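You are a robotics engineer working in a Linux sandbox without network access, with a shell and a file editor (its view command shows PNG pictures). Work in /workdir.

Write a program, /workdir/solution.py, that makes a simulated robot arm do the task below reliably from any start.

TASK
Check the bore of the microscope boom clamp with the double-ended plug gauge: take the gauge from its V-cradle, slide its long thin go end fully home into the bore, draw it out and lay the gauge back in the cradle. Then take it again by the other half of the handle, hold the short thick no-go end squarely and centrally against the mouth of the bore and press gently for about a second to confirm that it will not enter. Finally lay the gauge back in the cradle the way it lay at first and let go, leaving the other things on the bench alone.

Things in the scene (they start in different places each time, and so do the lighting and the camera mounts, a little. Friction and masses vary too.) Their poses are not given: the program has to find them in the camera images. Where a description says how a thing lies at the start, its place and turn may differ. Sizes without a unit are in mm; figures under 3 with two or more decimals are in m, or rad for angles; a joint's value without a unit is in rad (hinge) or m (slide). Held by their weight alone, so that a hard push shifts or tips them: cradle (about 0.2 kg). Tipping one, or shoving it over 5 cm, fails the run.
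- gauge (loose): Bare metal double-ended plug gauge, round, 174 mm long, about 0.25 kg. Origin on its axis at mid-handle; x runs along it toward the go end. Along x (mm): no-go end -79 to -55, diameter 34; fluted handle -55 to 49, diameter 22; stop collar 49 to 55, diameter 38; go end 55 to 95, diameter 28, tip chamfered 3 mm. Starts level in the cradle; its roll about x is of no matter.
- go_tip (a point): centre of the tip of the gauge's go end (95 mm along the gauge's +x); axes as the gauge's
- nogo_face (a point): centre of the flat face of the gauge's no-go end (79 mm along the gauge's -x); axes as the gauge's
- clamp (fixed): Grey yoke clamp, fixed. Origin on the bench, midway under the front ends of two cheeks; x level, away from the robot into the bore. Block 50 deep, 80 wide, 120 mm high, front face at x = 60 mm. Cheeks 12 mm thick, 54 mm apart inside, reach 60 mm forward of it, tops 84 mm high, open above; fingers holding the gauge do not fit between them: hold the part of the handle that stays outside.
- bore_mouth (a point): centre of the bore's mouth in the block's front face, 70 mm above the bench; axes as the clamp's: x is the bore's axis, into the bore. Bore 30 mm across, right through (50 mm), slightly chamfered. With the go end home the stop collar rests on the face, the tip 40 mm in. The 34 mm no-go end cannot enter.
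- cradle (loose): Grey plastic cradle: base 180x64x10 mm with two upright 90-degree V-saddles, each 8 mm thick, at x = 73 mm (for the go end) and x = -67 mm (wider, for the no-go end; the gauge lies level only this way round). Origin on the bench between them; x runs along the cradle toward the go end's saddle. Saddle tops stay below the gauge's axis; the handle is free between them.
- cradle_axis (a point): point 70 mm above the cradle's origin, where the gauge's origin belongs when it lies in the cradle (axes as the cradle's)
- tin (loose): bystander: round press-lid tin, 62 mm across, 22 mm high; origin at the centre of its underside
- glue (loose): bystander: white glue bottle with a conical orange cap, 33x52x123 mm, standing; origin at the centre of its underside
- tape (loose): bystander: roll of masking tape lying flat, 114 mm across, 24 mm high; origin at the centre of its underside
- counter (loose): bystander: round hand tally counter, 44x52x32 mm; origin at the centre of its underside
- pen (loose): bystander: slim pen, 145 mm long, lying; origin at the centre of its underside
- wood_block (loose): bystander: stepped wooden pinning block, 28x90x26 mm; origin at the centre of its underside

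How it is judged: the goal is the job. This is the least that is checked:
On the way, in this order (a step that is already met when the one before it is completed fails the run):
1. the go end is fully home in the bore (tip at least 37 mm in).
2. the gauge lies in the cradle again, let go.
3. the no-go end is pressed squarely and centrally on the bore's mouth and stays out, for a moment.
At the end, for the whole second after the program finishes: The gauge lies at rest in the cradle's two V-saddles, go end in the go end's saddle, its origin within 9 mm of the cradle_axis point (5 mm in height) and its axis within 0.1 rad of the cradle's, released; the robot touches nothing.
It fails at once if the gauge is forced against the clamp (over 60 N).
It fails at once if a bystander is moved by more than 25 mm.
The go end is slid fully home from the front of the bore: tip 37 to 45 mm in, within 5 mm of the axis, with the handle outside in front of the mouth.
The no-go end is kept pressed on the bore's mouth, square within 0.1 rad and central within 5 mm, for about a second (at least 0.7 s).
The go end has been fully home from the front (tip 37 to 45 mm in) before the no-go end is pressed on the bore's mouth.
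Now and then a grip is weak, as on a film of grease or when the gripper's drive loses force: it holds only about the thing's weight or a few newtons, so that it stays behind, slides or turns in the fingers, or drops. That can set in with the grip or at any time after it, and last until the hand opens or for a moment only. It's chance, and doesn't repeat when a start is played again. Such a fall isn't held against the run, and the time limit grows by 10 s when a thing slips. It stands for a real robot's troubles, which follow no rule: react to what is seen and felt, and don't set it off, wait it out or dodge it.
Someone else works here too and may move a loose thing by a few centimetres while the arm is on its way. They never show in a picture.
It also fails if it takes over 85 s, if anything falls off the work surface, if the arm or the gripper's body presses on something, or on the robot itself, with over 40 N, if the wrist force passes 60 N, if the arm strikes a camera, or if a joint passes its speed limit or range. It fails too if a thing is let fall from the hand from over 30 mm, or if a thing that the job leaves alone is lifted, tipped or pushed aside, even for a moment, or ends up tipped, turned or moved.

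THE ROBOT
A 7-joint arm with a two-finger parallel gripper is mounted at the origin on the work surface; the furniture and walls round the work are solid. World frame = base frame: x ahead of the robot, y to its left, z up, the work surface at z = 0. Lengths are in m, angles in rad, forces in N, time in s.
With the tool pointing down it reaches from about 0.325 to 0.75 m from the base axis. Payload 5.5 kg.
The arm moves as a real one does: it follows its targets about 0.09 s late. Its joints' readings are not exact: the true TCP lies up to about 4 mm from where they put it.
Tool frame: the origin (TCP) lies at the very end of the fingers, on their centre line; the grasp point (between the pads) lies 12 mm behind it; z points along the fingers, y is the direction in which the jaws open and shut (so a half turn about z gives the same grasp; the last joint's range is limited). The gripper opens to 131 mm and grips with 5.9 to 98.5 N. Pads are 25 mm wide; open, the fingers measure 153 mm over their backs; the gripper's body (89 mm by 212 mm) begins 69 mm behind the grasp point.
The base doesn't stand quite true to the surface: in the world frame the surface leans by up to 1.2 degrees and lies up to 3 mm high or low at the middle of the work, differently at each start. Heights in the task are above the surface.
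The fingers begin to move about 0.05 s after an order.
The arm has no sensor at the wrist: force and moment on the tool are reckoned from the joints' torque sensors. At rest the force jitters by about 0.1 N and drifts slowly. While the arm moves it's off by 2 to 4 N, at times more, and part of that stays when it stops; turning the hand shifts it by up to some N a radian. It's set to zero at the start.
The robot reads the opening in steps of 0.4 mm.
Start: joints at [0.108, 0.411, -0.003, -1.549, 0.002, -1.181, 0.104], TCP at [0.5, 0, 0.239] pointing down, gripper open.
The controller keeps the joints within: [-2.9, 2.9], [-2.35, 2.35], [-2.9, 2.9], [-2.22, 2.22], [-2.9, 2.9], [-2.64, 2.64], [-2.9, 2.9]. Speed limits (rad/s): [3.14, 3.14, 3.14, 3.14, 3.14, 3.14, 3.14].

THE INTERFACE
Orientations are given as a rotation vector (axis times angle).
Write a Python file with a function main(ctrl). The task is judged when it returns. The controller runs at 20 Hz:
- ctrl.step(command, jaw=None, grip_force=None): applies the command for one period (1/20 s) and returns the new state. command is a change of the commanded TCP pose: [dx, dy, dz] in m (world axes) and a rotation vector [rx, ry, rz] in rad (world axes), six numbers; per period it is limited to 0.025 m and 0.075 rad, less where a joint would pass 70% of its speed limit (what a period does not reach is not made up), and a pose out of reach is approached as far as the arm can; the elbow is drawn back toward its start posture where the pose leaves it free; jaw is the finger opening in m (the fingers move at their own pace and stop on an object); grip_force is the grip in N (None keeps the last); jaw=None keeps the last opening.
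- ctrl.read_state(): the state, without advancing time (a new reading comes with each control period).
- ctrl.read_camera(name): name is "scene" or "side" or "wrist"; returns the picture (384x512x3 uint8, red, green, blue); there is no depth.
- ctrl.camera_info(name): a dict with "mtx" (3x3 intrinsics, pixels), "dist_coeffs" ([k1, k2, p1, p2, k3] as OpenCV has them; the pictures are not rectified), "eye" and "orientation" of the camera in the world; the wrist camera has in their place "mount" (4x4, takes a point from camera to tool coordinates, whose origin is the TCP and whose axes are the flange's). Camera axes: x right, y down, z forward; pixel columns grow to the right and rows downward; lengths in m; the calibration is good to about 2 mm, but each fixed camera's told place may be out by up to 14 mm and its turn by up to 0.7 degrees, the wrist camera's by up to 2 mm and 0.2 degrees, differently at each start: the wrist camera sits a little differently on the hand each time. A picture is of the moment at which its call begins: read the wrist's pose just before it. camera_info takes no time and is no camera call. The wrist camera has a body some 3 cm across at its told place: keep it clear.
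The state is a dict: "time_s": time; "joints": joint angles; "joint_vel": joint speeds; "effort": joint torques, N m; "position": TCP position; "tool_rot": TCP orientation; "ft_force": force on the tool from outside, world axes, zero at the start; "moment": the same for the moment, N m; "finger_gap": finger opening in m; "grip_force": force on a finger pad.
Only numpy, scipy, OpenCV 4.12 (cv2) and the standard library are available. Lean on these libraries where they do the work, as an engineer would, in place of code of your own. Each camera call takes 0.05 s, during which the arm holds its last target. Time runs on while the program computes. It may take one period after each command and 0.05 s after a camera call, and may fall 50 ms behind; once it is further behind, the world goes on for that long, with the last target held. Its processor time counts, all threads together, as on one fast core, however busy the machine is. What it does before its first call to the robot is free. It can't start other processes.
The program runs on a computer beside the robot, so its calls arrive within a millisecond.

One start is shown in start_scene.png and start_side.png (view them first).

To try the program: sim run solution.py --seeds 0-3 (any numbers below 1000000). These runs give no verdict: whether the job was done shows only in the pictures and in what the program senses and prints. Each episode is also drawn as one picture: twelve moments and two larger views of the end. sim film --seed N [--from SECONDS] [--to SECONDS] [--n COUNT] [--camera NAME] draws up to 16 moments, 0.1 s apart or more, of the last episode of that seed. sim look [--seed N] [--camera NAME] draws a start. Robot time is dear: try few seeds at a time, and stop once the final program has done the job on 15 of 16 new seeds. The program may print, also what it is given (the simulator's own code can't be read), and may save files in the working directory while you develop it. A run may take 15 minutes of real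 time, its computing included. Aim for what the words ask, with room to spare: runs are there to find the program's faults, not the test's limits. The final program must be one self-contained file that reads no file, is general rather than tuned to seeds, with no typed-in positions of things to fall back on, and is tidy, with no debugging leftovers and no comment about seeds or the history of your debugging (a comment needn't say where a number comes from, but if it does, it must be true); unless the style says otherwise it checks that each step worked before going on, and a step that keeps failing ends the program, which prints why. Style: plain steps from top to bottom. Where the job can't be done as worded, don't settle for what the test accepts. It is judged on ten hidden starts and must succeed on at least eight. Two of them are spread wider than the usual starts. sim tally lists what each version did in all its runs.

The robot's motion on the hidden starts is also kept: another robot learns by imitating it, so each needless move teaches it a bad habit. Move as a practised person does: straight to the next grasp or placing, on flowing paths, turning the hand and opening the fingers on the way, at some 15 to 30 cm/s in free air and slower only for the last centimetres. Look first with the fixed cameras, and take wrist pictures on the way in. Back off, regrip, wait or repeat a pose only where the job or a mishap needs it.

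```bash
cd /workdir; ls -la; sim --help; nproc; python3 -c "import cv2,scipy;print(cv2.__version__,scipy.__version__)"
```

View /workdir/start_scene.png

View /workdir/start_side.png

```text
total 564
drwxr-xr-x  3 agent agent   4096 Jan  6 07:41 .
drwxr-xr-x 23 root  root    4096 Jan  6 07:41 ..
drwxr-xr-x  2 agent agent   4096 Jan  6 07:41 pics
-rw-r--r--  1 agent agent 304417 Jan  1  1970 start_scene.png
-rw-r--r--  1 agent agent 254616 Jan  1  1970 start_side.png
usage: sim [-h] {run,look,film,tally} ...

positional arguments:
  {run,look,film,tally}

options:
  -h, --help            show this help message and exit
4
4.12.0 1.16.1
```

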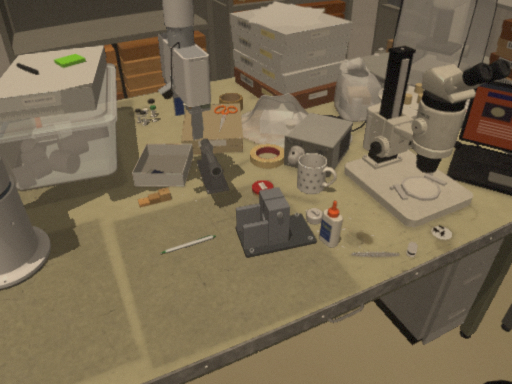

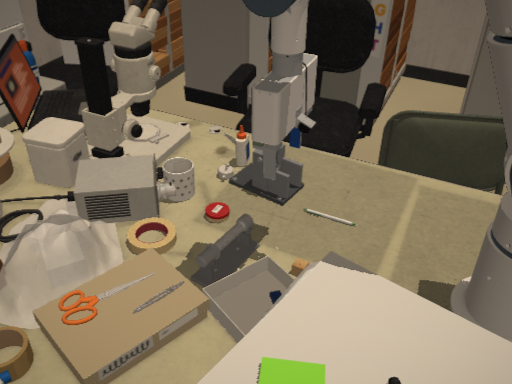

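```bash
cd /workdir; ls pics; for c in run look film tally; do sim $c --help; done; sim look --seed 0 --camera wrist; sim look --seed 1; python3 -c "import matplotlib" 
```

```text
usage: sim run [-h] [--seeds SEEDS] [--film] program

positional arguments:
  program

options:
  -h, --help     show this help message and exit
  --seeds SEEDS
  --film
usage: sim look [-h] [--seed SEED] [--camera CAMERA]

options:
  -h, --help       show this help message and exit
  --seed SEED
  --camera CAMERA
usage: sim film [-h] [--seed SEED] [--from START] [--to STOP] [--n N]
                [--camera CAMERA]

options:
  -h, --help       show this help message and exit
  --seed SEED
  --from START
  --to STOP
  --n N
  --camera CAMERA
usage: sim tally [-h] [program]

positional arguments:
  program

options:
  -h, --help  show this help message and exit
picture: /workdir/pics/look_1.png
picture: /workdir/pics/look_2.png
Traceback (most recent call last):
  File "<string>", line 1, in <module>
    import matplotlib
ModuleNotFoundError: No module named 'matplotlib'
```

View /workdir/pics/look_1.png

View /workdir/pics/look_2.png

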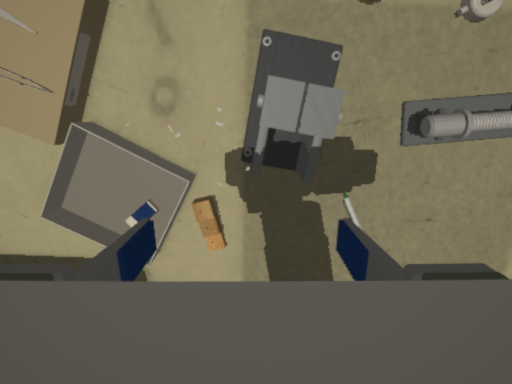

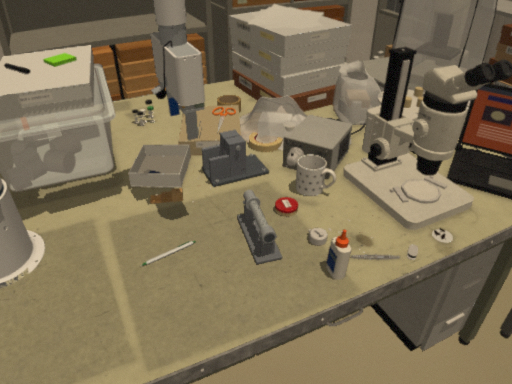

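```bash
cd /workdir; mkdir -p data dev; cat > dev/grab.py <<'E'
import numpy as np, pickle, glob, time
def main(ctrl):
    d={'state':ctrl.read_state()}
    for n in ('scene','side','wrist'):
        d[n]=ctrl.read_camera(n); d[n+'_info']=ctrl.camera_info(n)
    name='/workdir/data/start_%d.pkl'%(time.time_ns())
    pickle.dump(d,open(name,'wb'))
    print(name)
    print({k:v for k,v in d.items() if k.endswith('info') or k=='state'})
E
time sim run dev/grab.py --seeds 0-1
```

```text
seed 0: ran (1.45 s)
  peaks (forces smoothed over 0.04 s; joint_speed as a share of its limit): {'wrist_N': 0.14, 'joint_speed': 0.0}
  printed:
    /workdir/data/start_1799221416896992223.pkl
    {'state': {'time_s': 0.0, 'joints': array([ 0.10775756,  0.41147714, -0.00207061, -1.55583822,  0.00274566,
           -1.18109765,  0.10391319]), 'joint_vel': array([-0.00330077, -0.00231822, -0.00279532, -0.00039702,  0.00162425,
            0.00575186,  0.00070602]), 'effort': array([-9.04147906e-01, -8.36354474e+01, -5.15458456e+00,  2.19582269e+01,
           -1.90609005e+00, -1.93826987e-02,  3.10092509e-02]), 'position': array([0.49655542, 0.00084889, 0.2361259 ]), 'tool_rot': array([-3.14058856e+00, -1.40070423e-03,  1.09300359e-02]), 'ft_force': array([0., 0., 0.]), 'moment': array([-0.00169411, -0.00109581, -0.0025482 ]), 'grip_force': 0.0, 'finger_gap': 0.131043}, 'scene_info': {'mtx': array([[413.5542551 ,   0.        , 253.46450366],
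           [  0.        , 413.5542551 , 192.82141707],
           [  0.        ,   0.        ,   1.        ]]), 'dist_coeffs': array([-0.10069389,  0.        ,  0.        ,  0.        ,  0.        ]), 'eye': array([ 0.24116444, -0.91429039,  0.67533376]), 'orientation': array([-2.12721259,  0.50928768, -0.21497344])}, 'side_info': {'mtx': array([[519.05046758,   0.        , 252.89365108],
           [  0.        , 519.05046758, 184.69858852],
           [  0.        ,   0.        ,   1.        ]]), 'dist_coeffs': array([-0.0028947,  0.       ,  0.       ,  0.       ,  0.       ]), 'eye': array([0.15094846, 0.85044638, 0.84122609]), 'orientation': array([-0.53829229,  2.57614369, -1.31411992])}, 'wrist_info': {'mtx': array([[273.41250263,   0.        , 256.13258202],
           [  0.        , 273.41250263, 190.89513179],
           [  0.        ,   0.        ,   1.        ]]), 'dist_coeffs': array([-0.018201,  0.      ,  0.      ,  0.      ,  0.      ]), 'mount': array([[-1.07028675e-04, -9.62276836e-01, -2.72072194e-01,
             8.28824661e-02],
           [ 9.99999959e-01, -1.75276223e-04,  2.26541262e-04,
             8.01911043e-03],
           [-2.65683195e-04, -2.72072159e-01,  9.62276816e-01,
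            -1.80560219e-01],
           [ 0.00000000e+00,  0.00000000e+00,  0.00000000e+00,
             1.00000000e+00]])}}
seed 1: ran (1.45 s)
  peaks (forces smoothed over 0.04 s; joint_speed as a share of its limit): {'wrist_N': 0.13, 'joint_speed': 0.0}
  printed:
    /workdir/data/start_1799221416574962323.pkl
    {'state': {'time_s': 0.0, 'joints': array([ 0.10772474,  0.41148546, -0.00219629, -1.55589722,  0.0027332 ,
           -1.18112306,  0.10389415]), 'joint_vel': array([-0.00293674, -0.00104084,  0.00393621,  0.00327645,  0.00214528,
            0.00224404,  0.00166176]), 'effort': array([-6.67264729e-01, -8.23803874e+01, -4.68388603e+00,  2.21711321e+01,
           -1.85410438e+00, -4.58656319e-02,  3.07553776e-02]), 'position': array([0.49650217, 0.00075921, 0.23611249]), 'tool_rot': array([-3.14065876e+00, -1.20531128e-03,  1.10646305e-02]), 'ft_force': array([0., 0., 0.]), 'moment': array([ 0.00251459, -0.00575327,  0.00170216]), 'grip_force': 0.0, 'finger_gap': 0.131043}, 'scene_info': {'mtx': array([[413.5542551 ,   0.        , 253.46450366],
           [  0.        , 413.5542551 , 192.82141707],
           [  0.        ,   0.        ,   1.        ]]), 'dist_coeffs': array([-0.10069389,  0.        ,  0.        ,  0.        ,  0.        ]), 'eye': array([ 0.27181341, -0.88525943,  0.68270375]), 'orientation': array([-2.14784948,  0.50006867, -0.23255257])}, 'side_info': {'mtx': array([[519.05046758,   0.        , 252.89365108],
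           [  0.        , 519.05046758, 184.69858852],
           [  0.        ,   0.        ,   1.        ]]), 'dist_coeffs': array([-0.0028947,  0.       ,  0.       ,  0.       ,  0.       ]), 'eye': array([0.18262651, 0.86484643, 0.85765187]), 'orientation': array([-0.53397552,  2.60847144, -1.32589253])}, 'wrist_info': {'mtx': array([[273.41250263,   0.        , 256.13258202],
           [  0.        , 273.41250263, 190.89513179],
           [  0.        ,   0.        ,   1.        ]]), 'dist_coeffs': array([-0.018201,  0.      ,  0.      ,  0.      ,  0.      ]), 'mount': array([[-1.07028675e-04, -9.62276836e-01, -2.72072194e-01,
             8.28827792e-02],
           [ 9.99999959e-01, -1.75276223e-04,  2.26541262e-04,
             8.01613483e-03],
           [-2.65683195e-04, -2.72072159e-01,  9.62276816e-01,
            -1.80560587e-01],
           [ 0.00000000e+00,  0.00000000e+00,  0.00000000e+00,
             1.00000000e+00]])}}
2 run

real	0m4.002s
user	0m0.031s
sys	0m0.000s
```

```bash
cd /workdir; sed -i '/print({k/d' dev/grab.py; sim run dev/grab.py --seeds 2-23 > dev/grab.log; cat > dev/ren.py <<'E'
import re,os,sys
os.rename('data/start_1799221416896992223.pkl','data/s0.pkl');os.rename('data/start_1799221416574962323.pkl','data/s1.pkl')
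t=open('dev/grab.log').read()
for s,n in re.findall(r'seed (\d+):.*?(/workdir/data/start_\d+.pkl)',t,re.S): os.rename(n,f'data/s{s}.pkl')
E
python3 dev/ren.py; cat > dev/m.py <<'E'
import pickle,cv2,numpy as np
D=[pickle.load(open(f'data/s{i}.pkl','rb')) for i in range(24)]
for n,crop in (('scene',(slice(90,320),slice(100,420))),('side',(slice(110,340),slice(120,440))),('wrist',(slice(0,290),slice(0,512)))):
    ims=[d[n][crop] for d in D]
    c=6 if n!='wrist' else 4
    cv2.imwrite(f'pics/all_{n}.png',np.vstack([np.hstack(ims[i:i+c]) for i in range(0,24,c)])[...,::-1])
E
python3 dev/m.py
```

View /workdir/pics/all_scene.png

View /workdir/pics/all_side.png

View /workdir/pics/all_wrist.png

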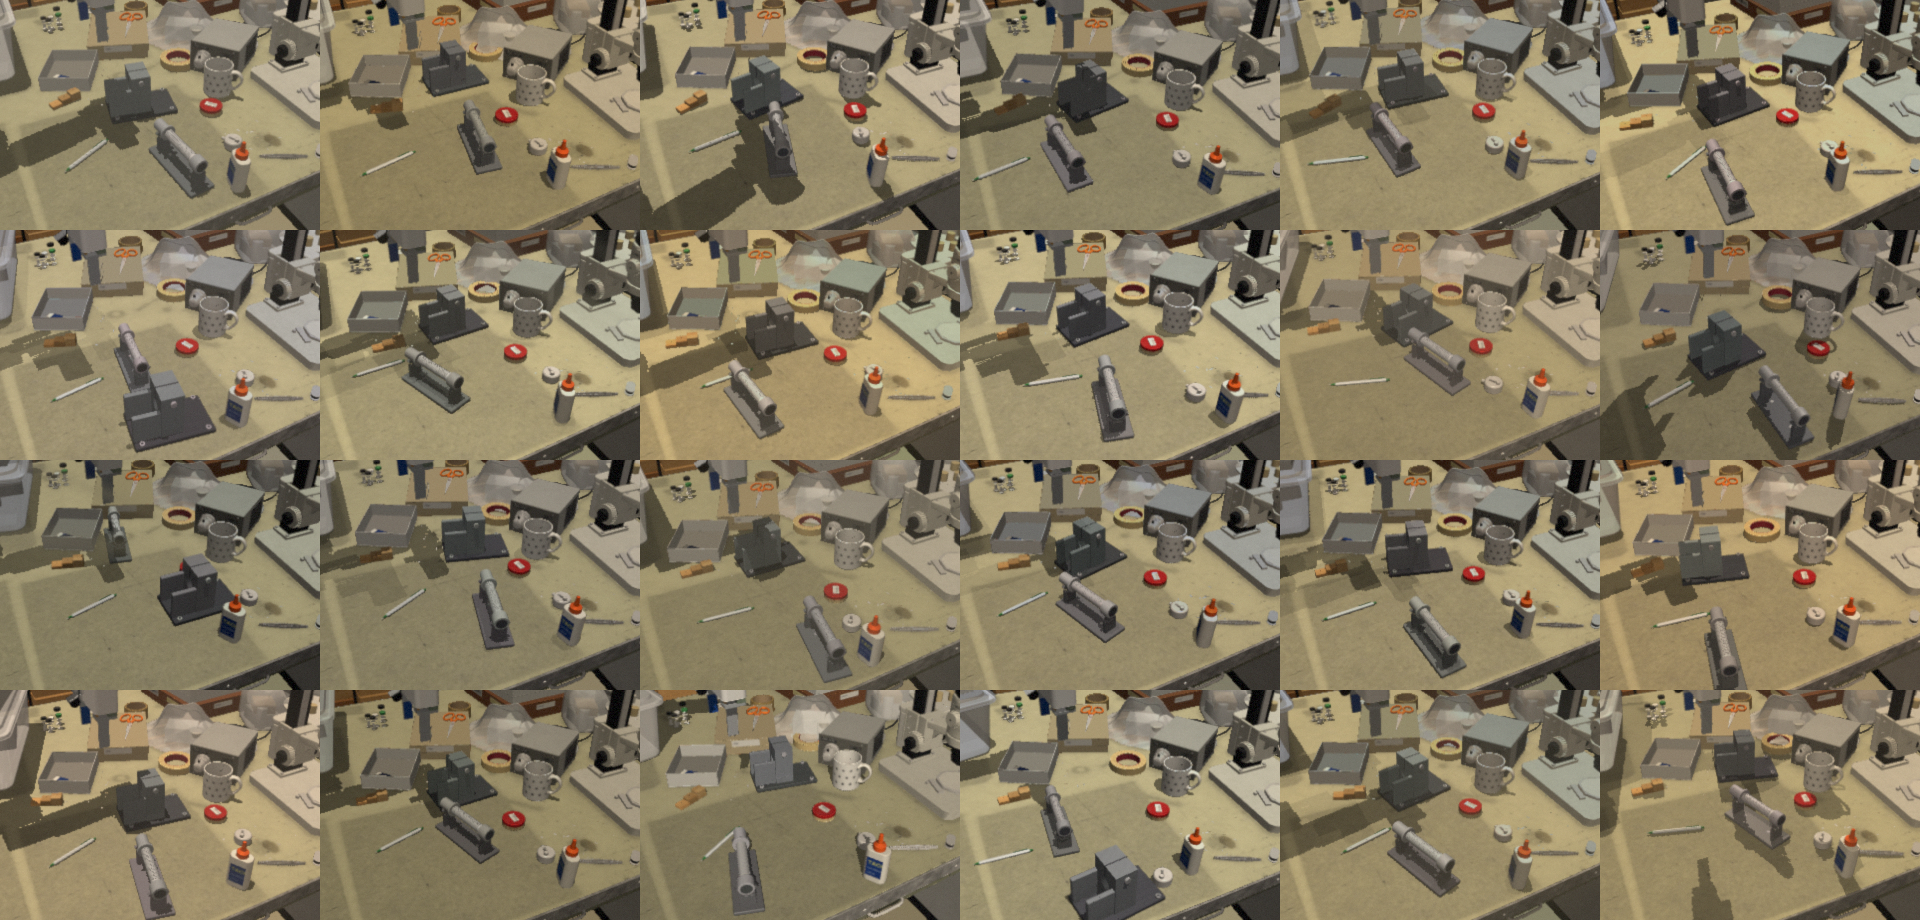

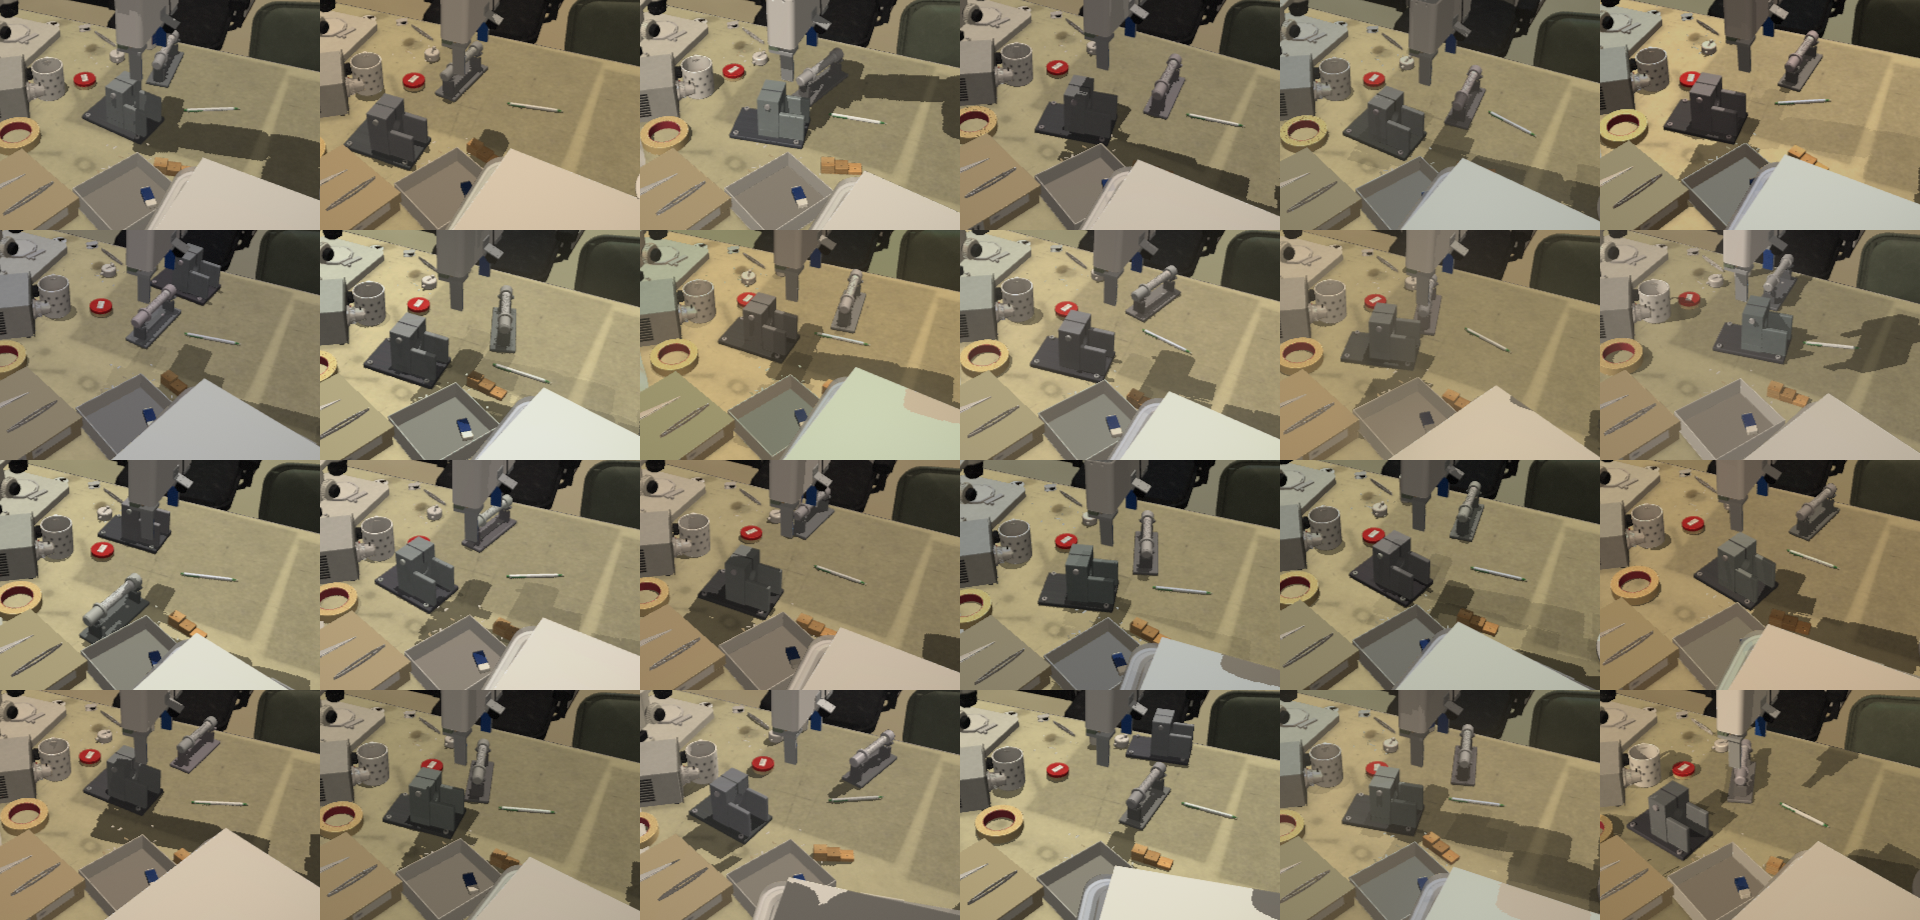

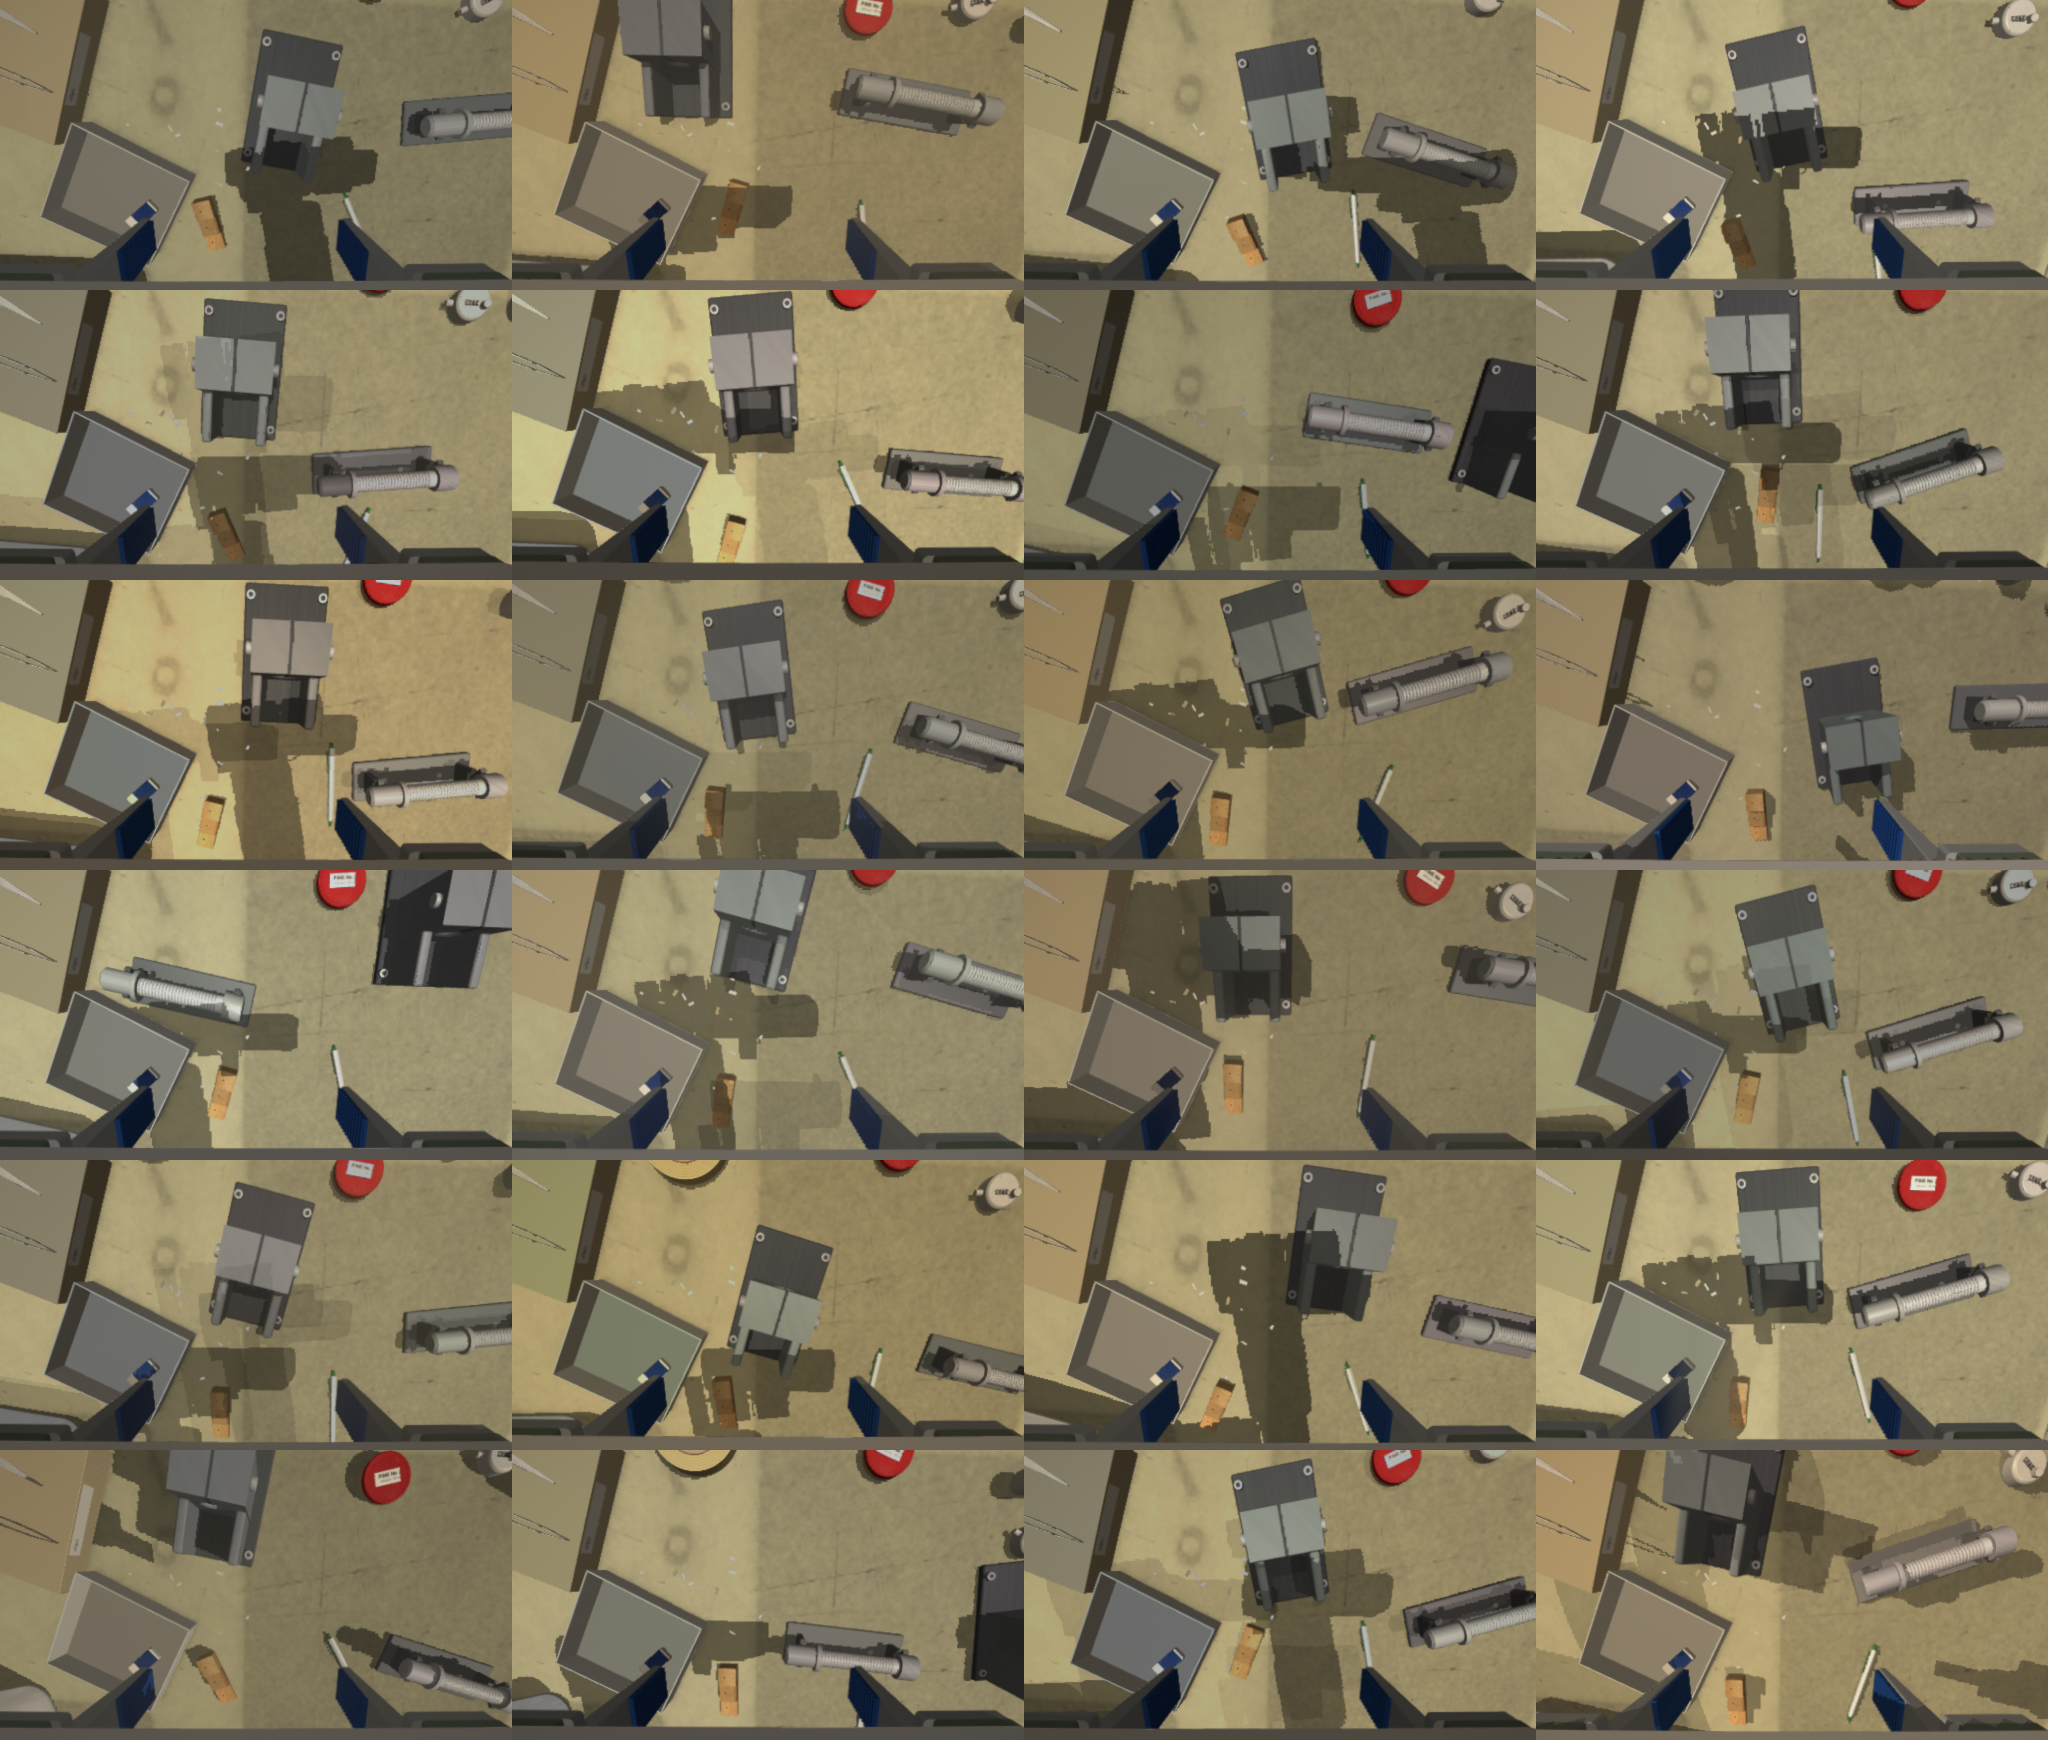

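```bash
cd /workdir; cat > dev/z.py <<'E'
import pickle,cv2,numpy as np
L=lambda i:pickle.load(open(f'data/s{i}.pkl','rb'))
def c(i,n,x,y,w=170,h=170,s=4): return cv2.resize(L(i)[n][y:y+h,x:x+w],None,fx=s,fy=s,interpolation=cv2.INTER_CUBIC)
r1=np.hstack([c(5,'wrist',160,0),c(7,'wrist',305,100),c(12,'wrist',342,0)])
r2=np.hstack([c(6,'scene',190,160),c(9,'side',170,130),c(12,'wrist',90,50)])
cv2.imwrite('pics/z.png',np.vstack([r1,r2])[...,::-1])
E
python3 dev/z.py
```

View /workdir/pics/z.png

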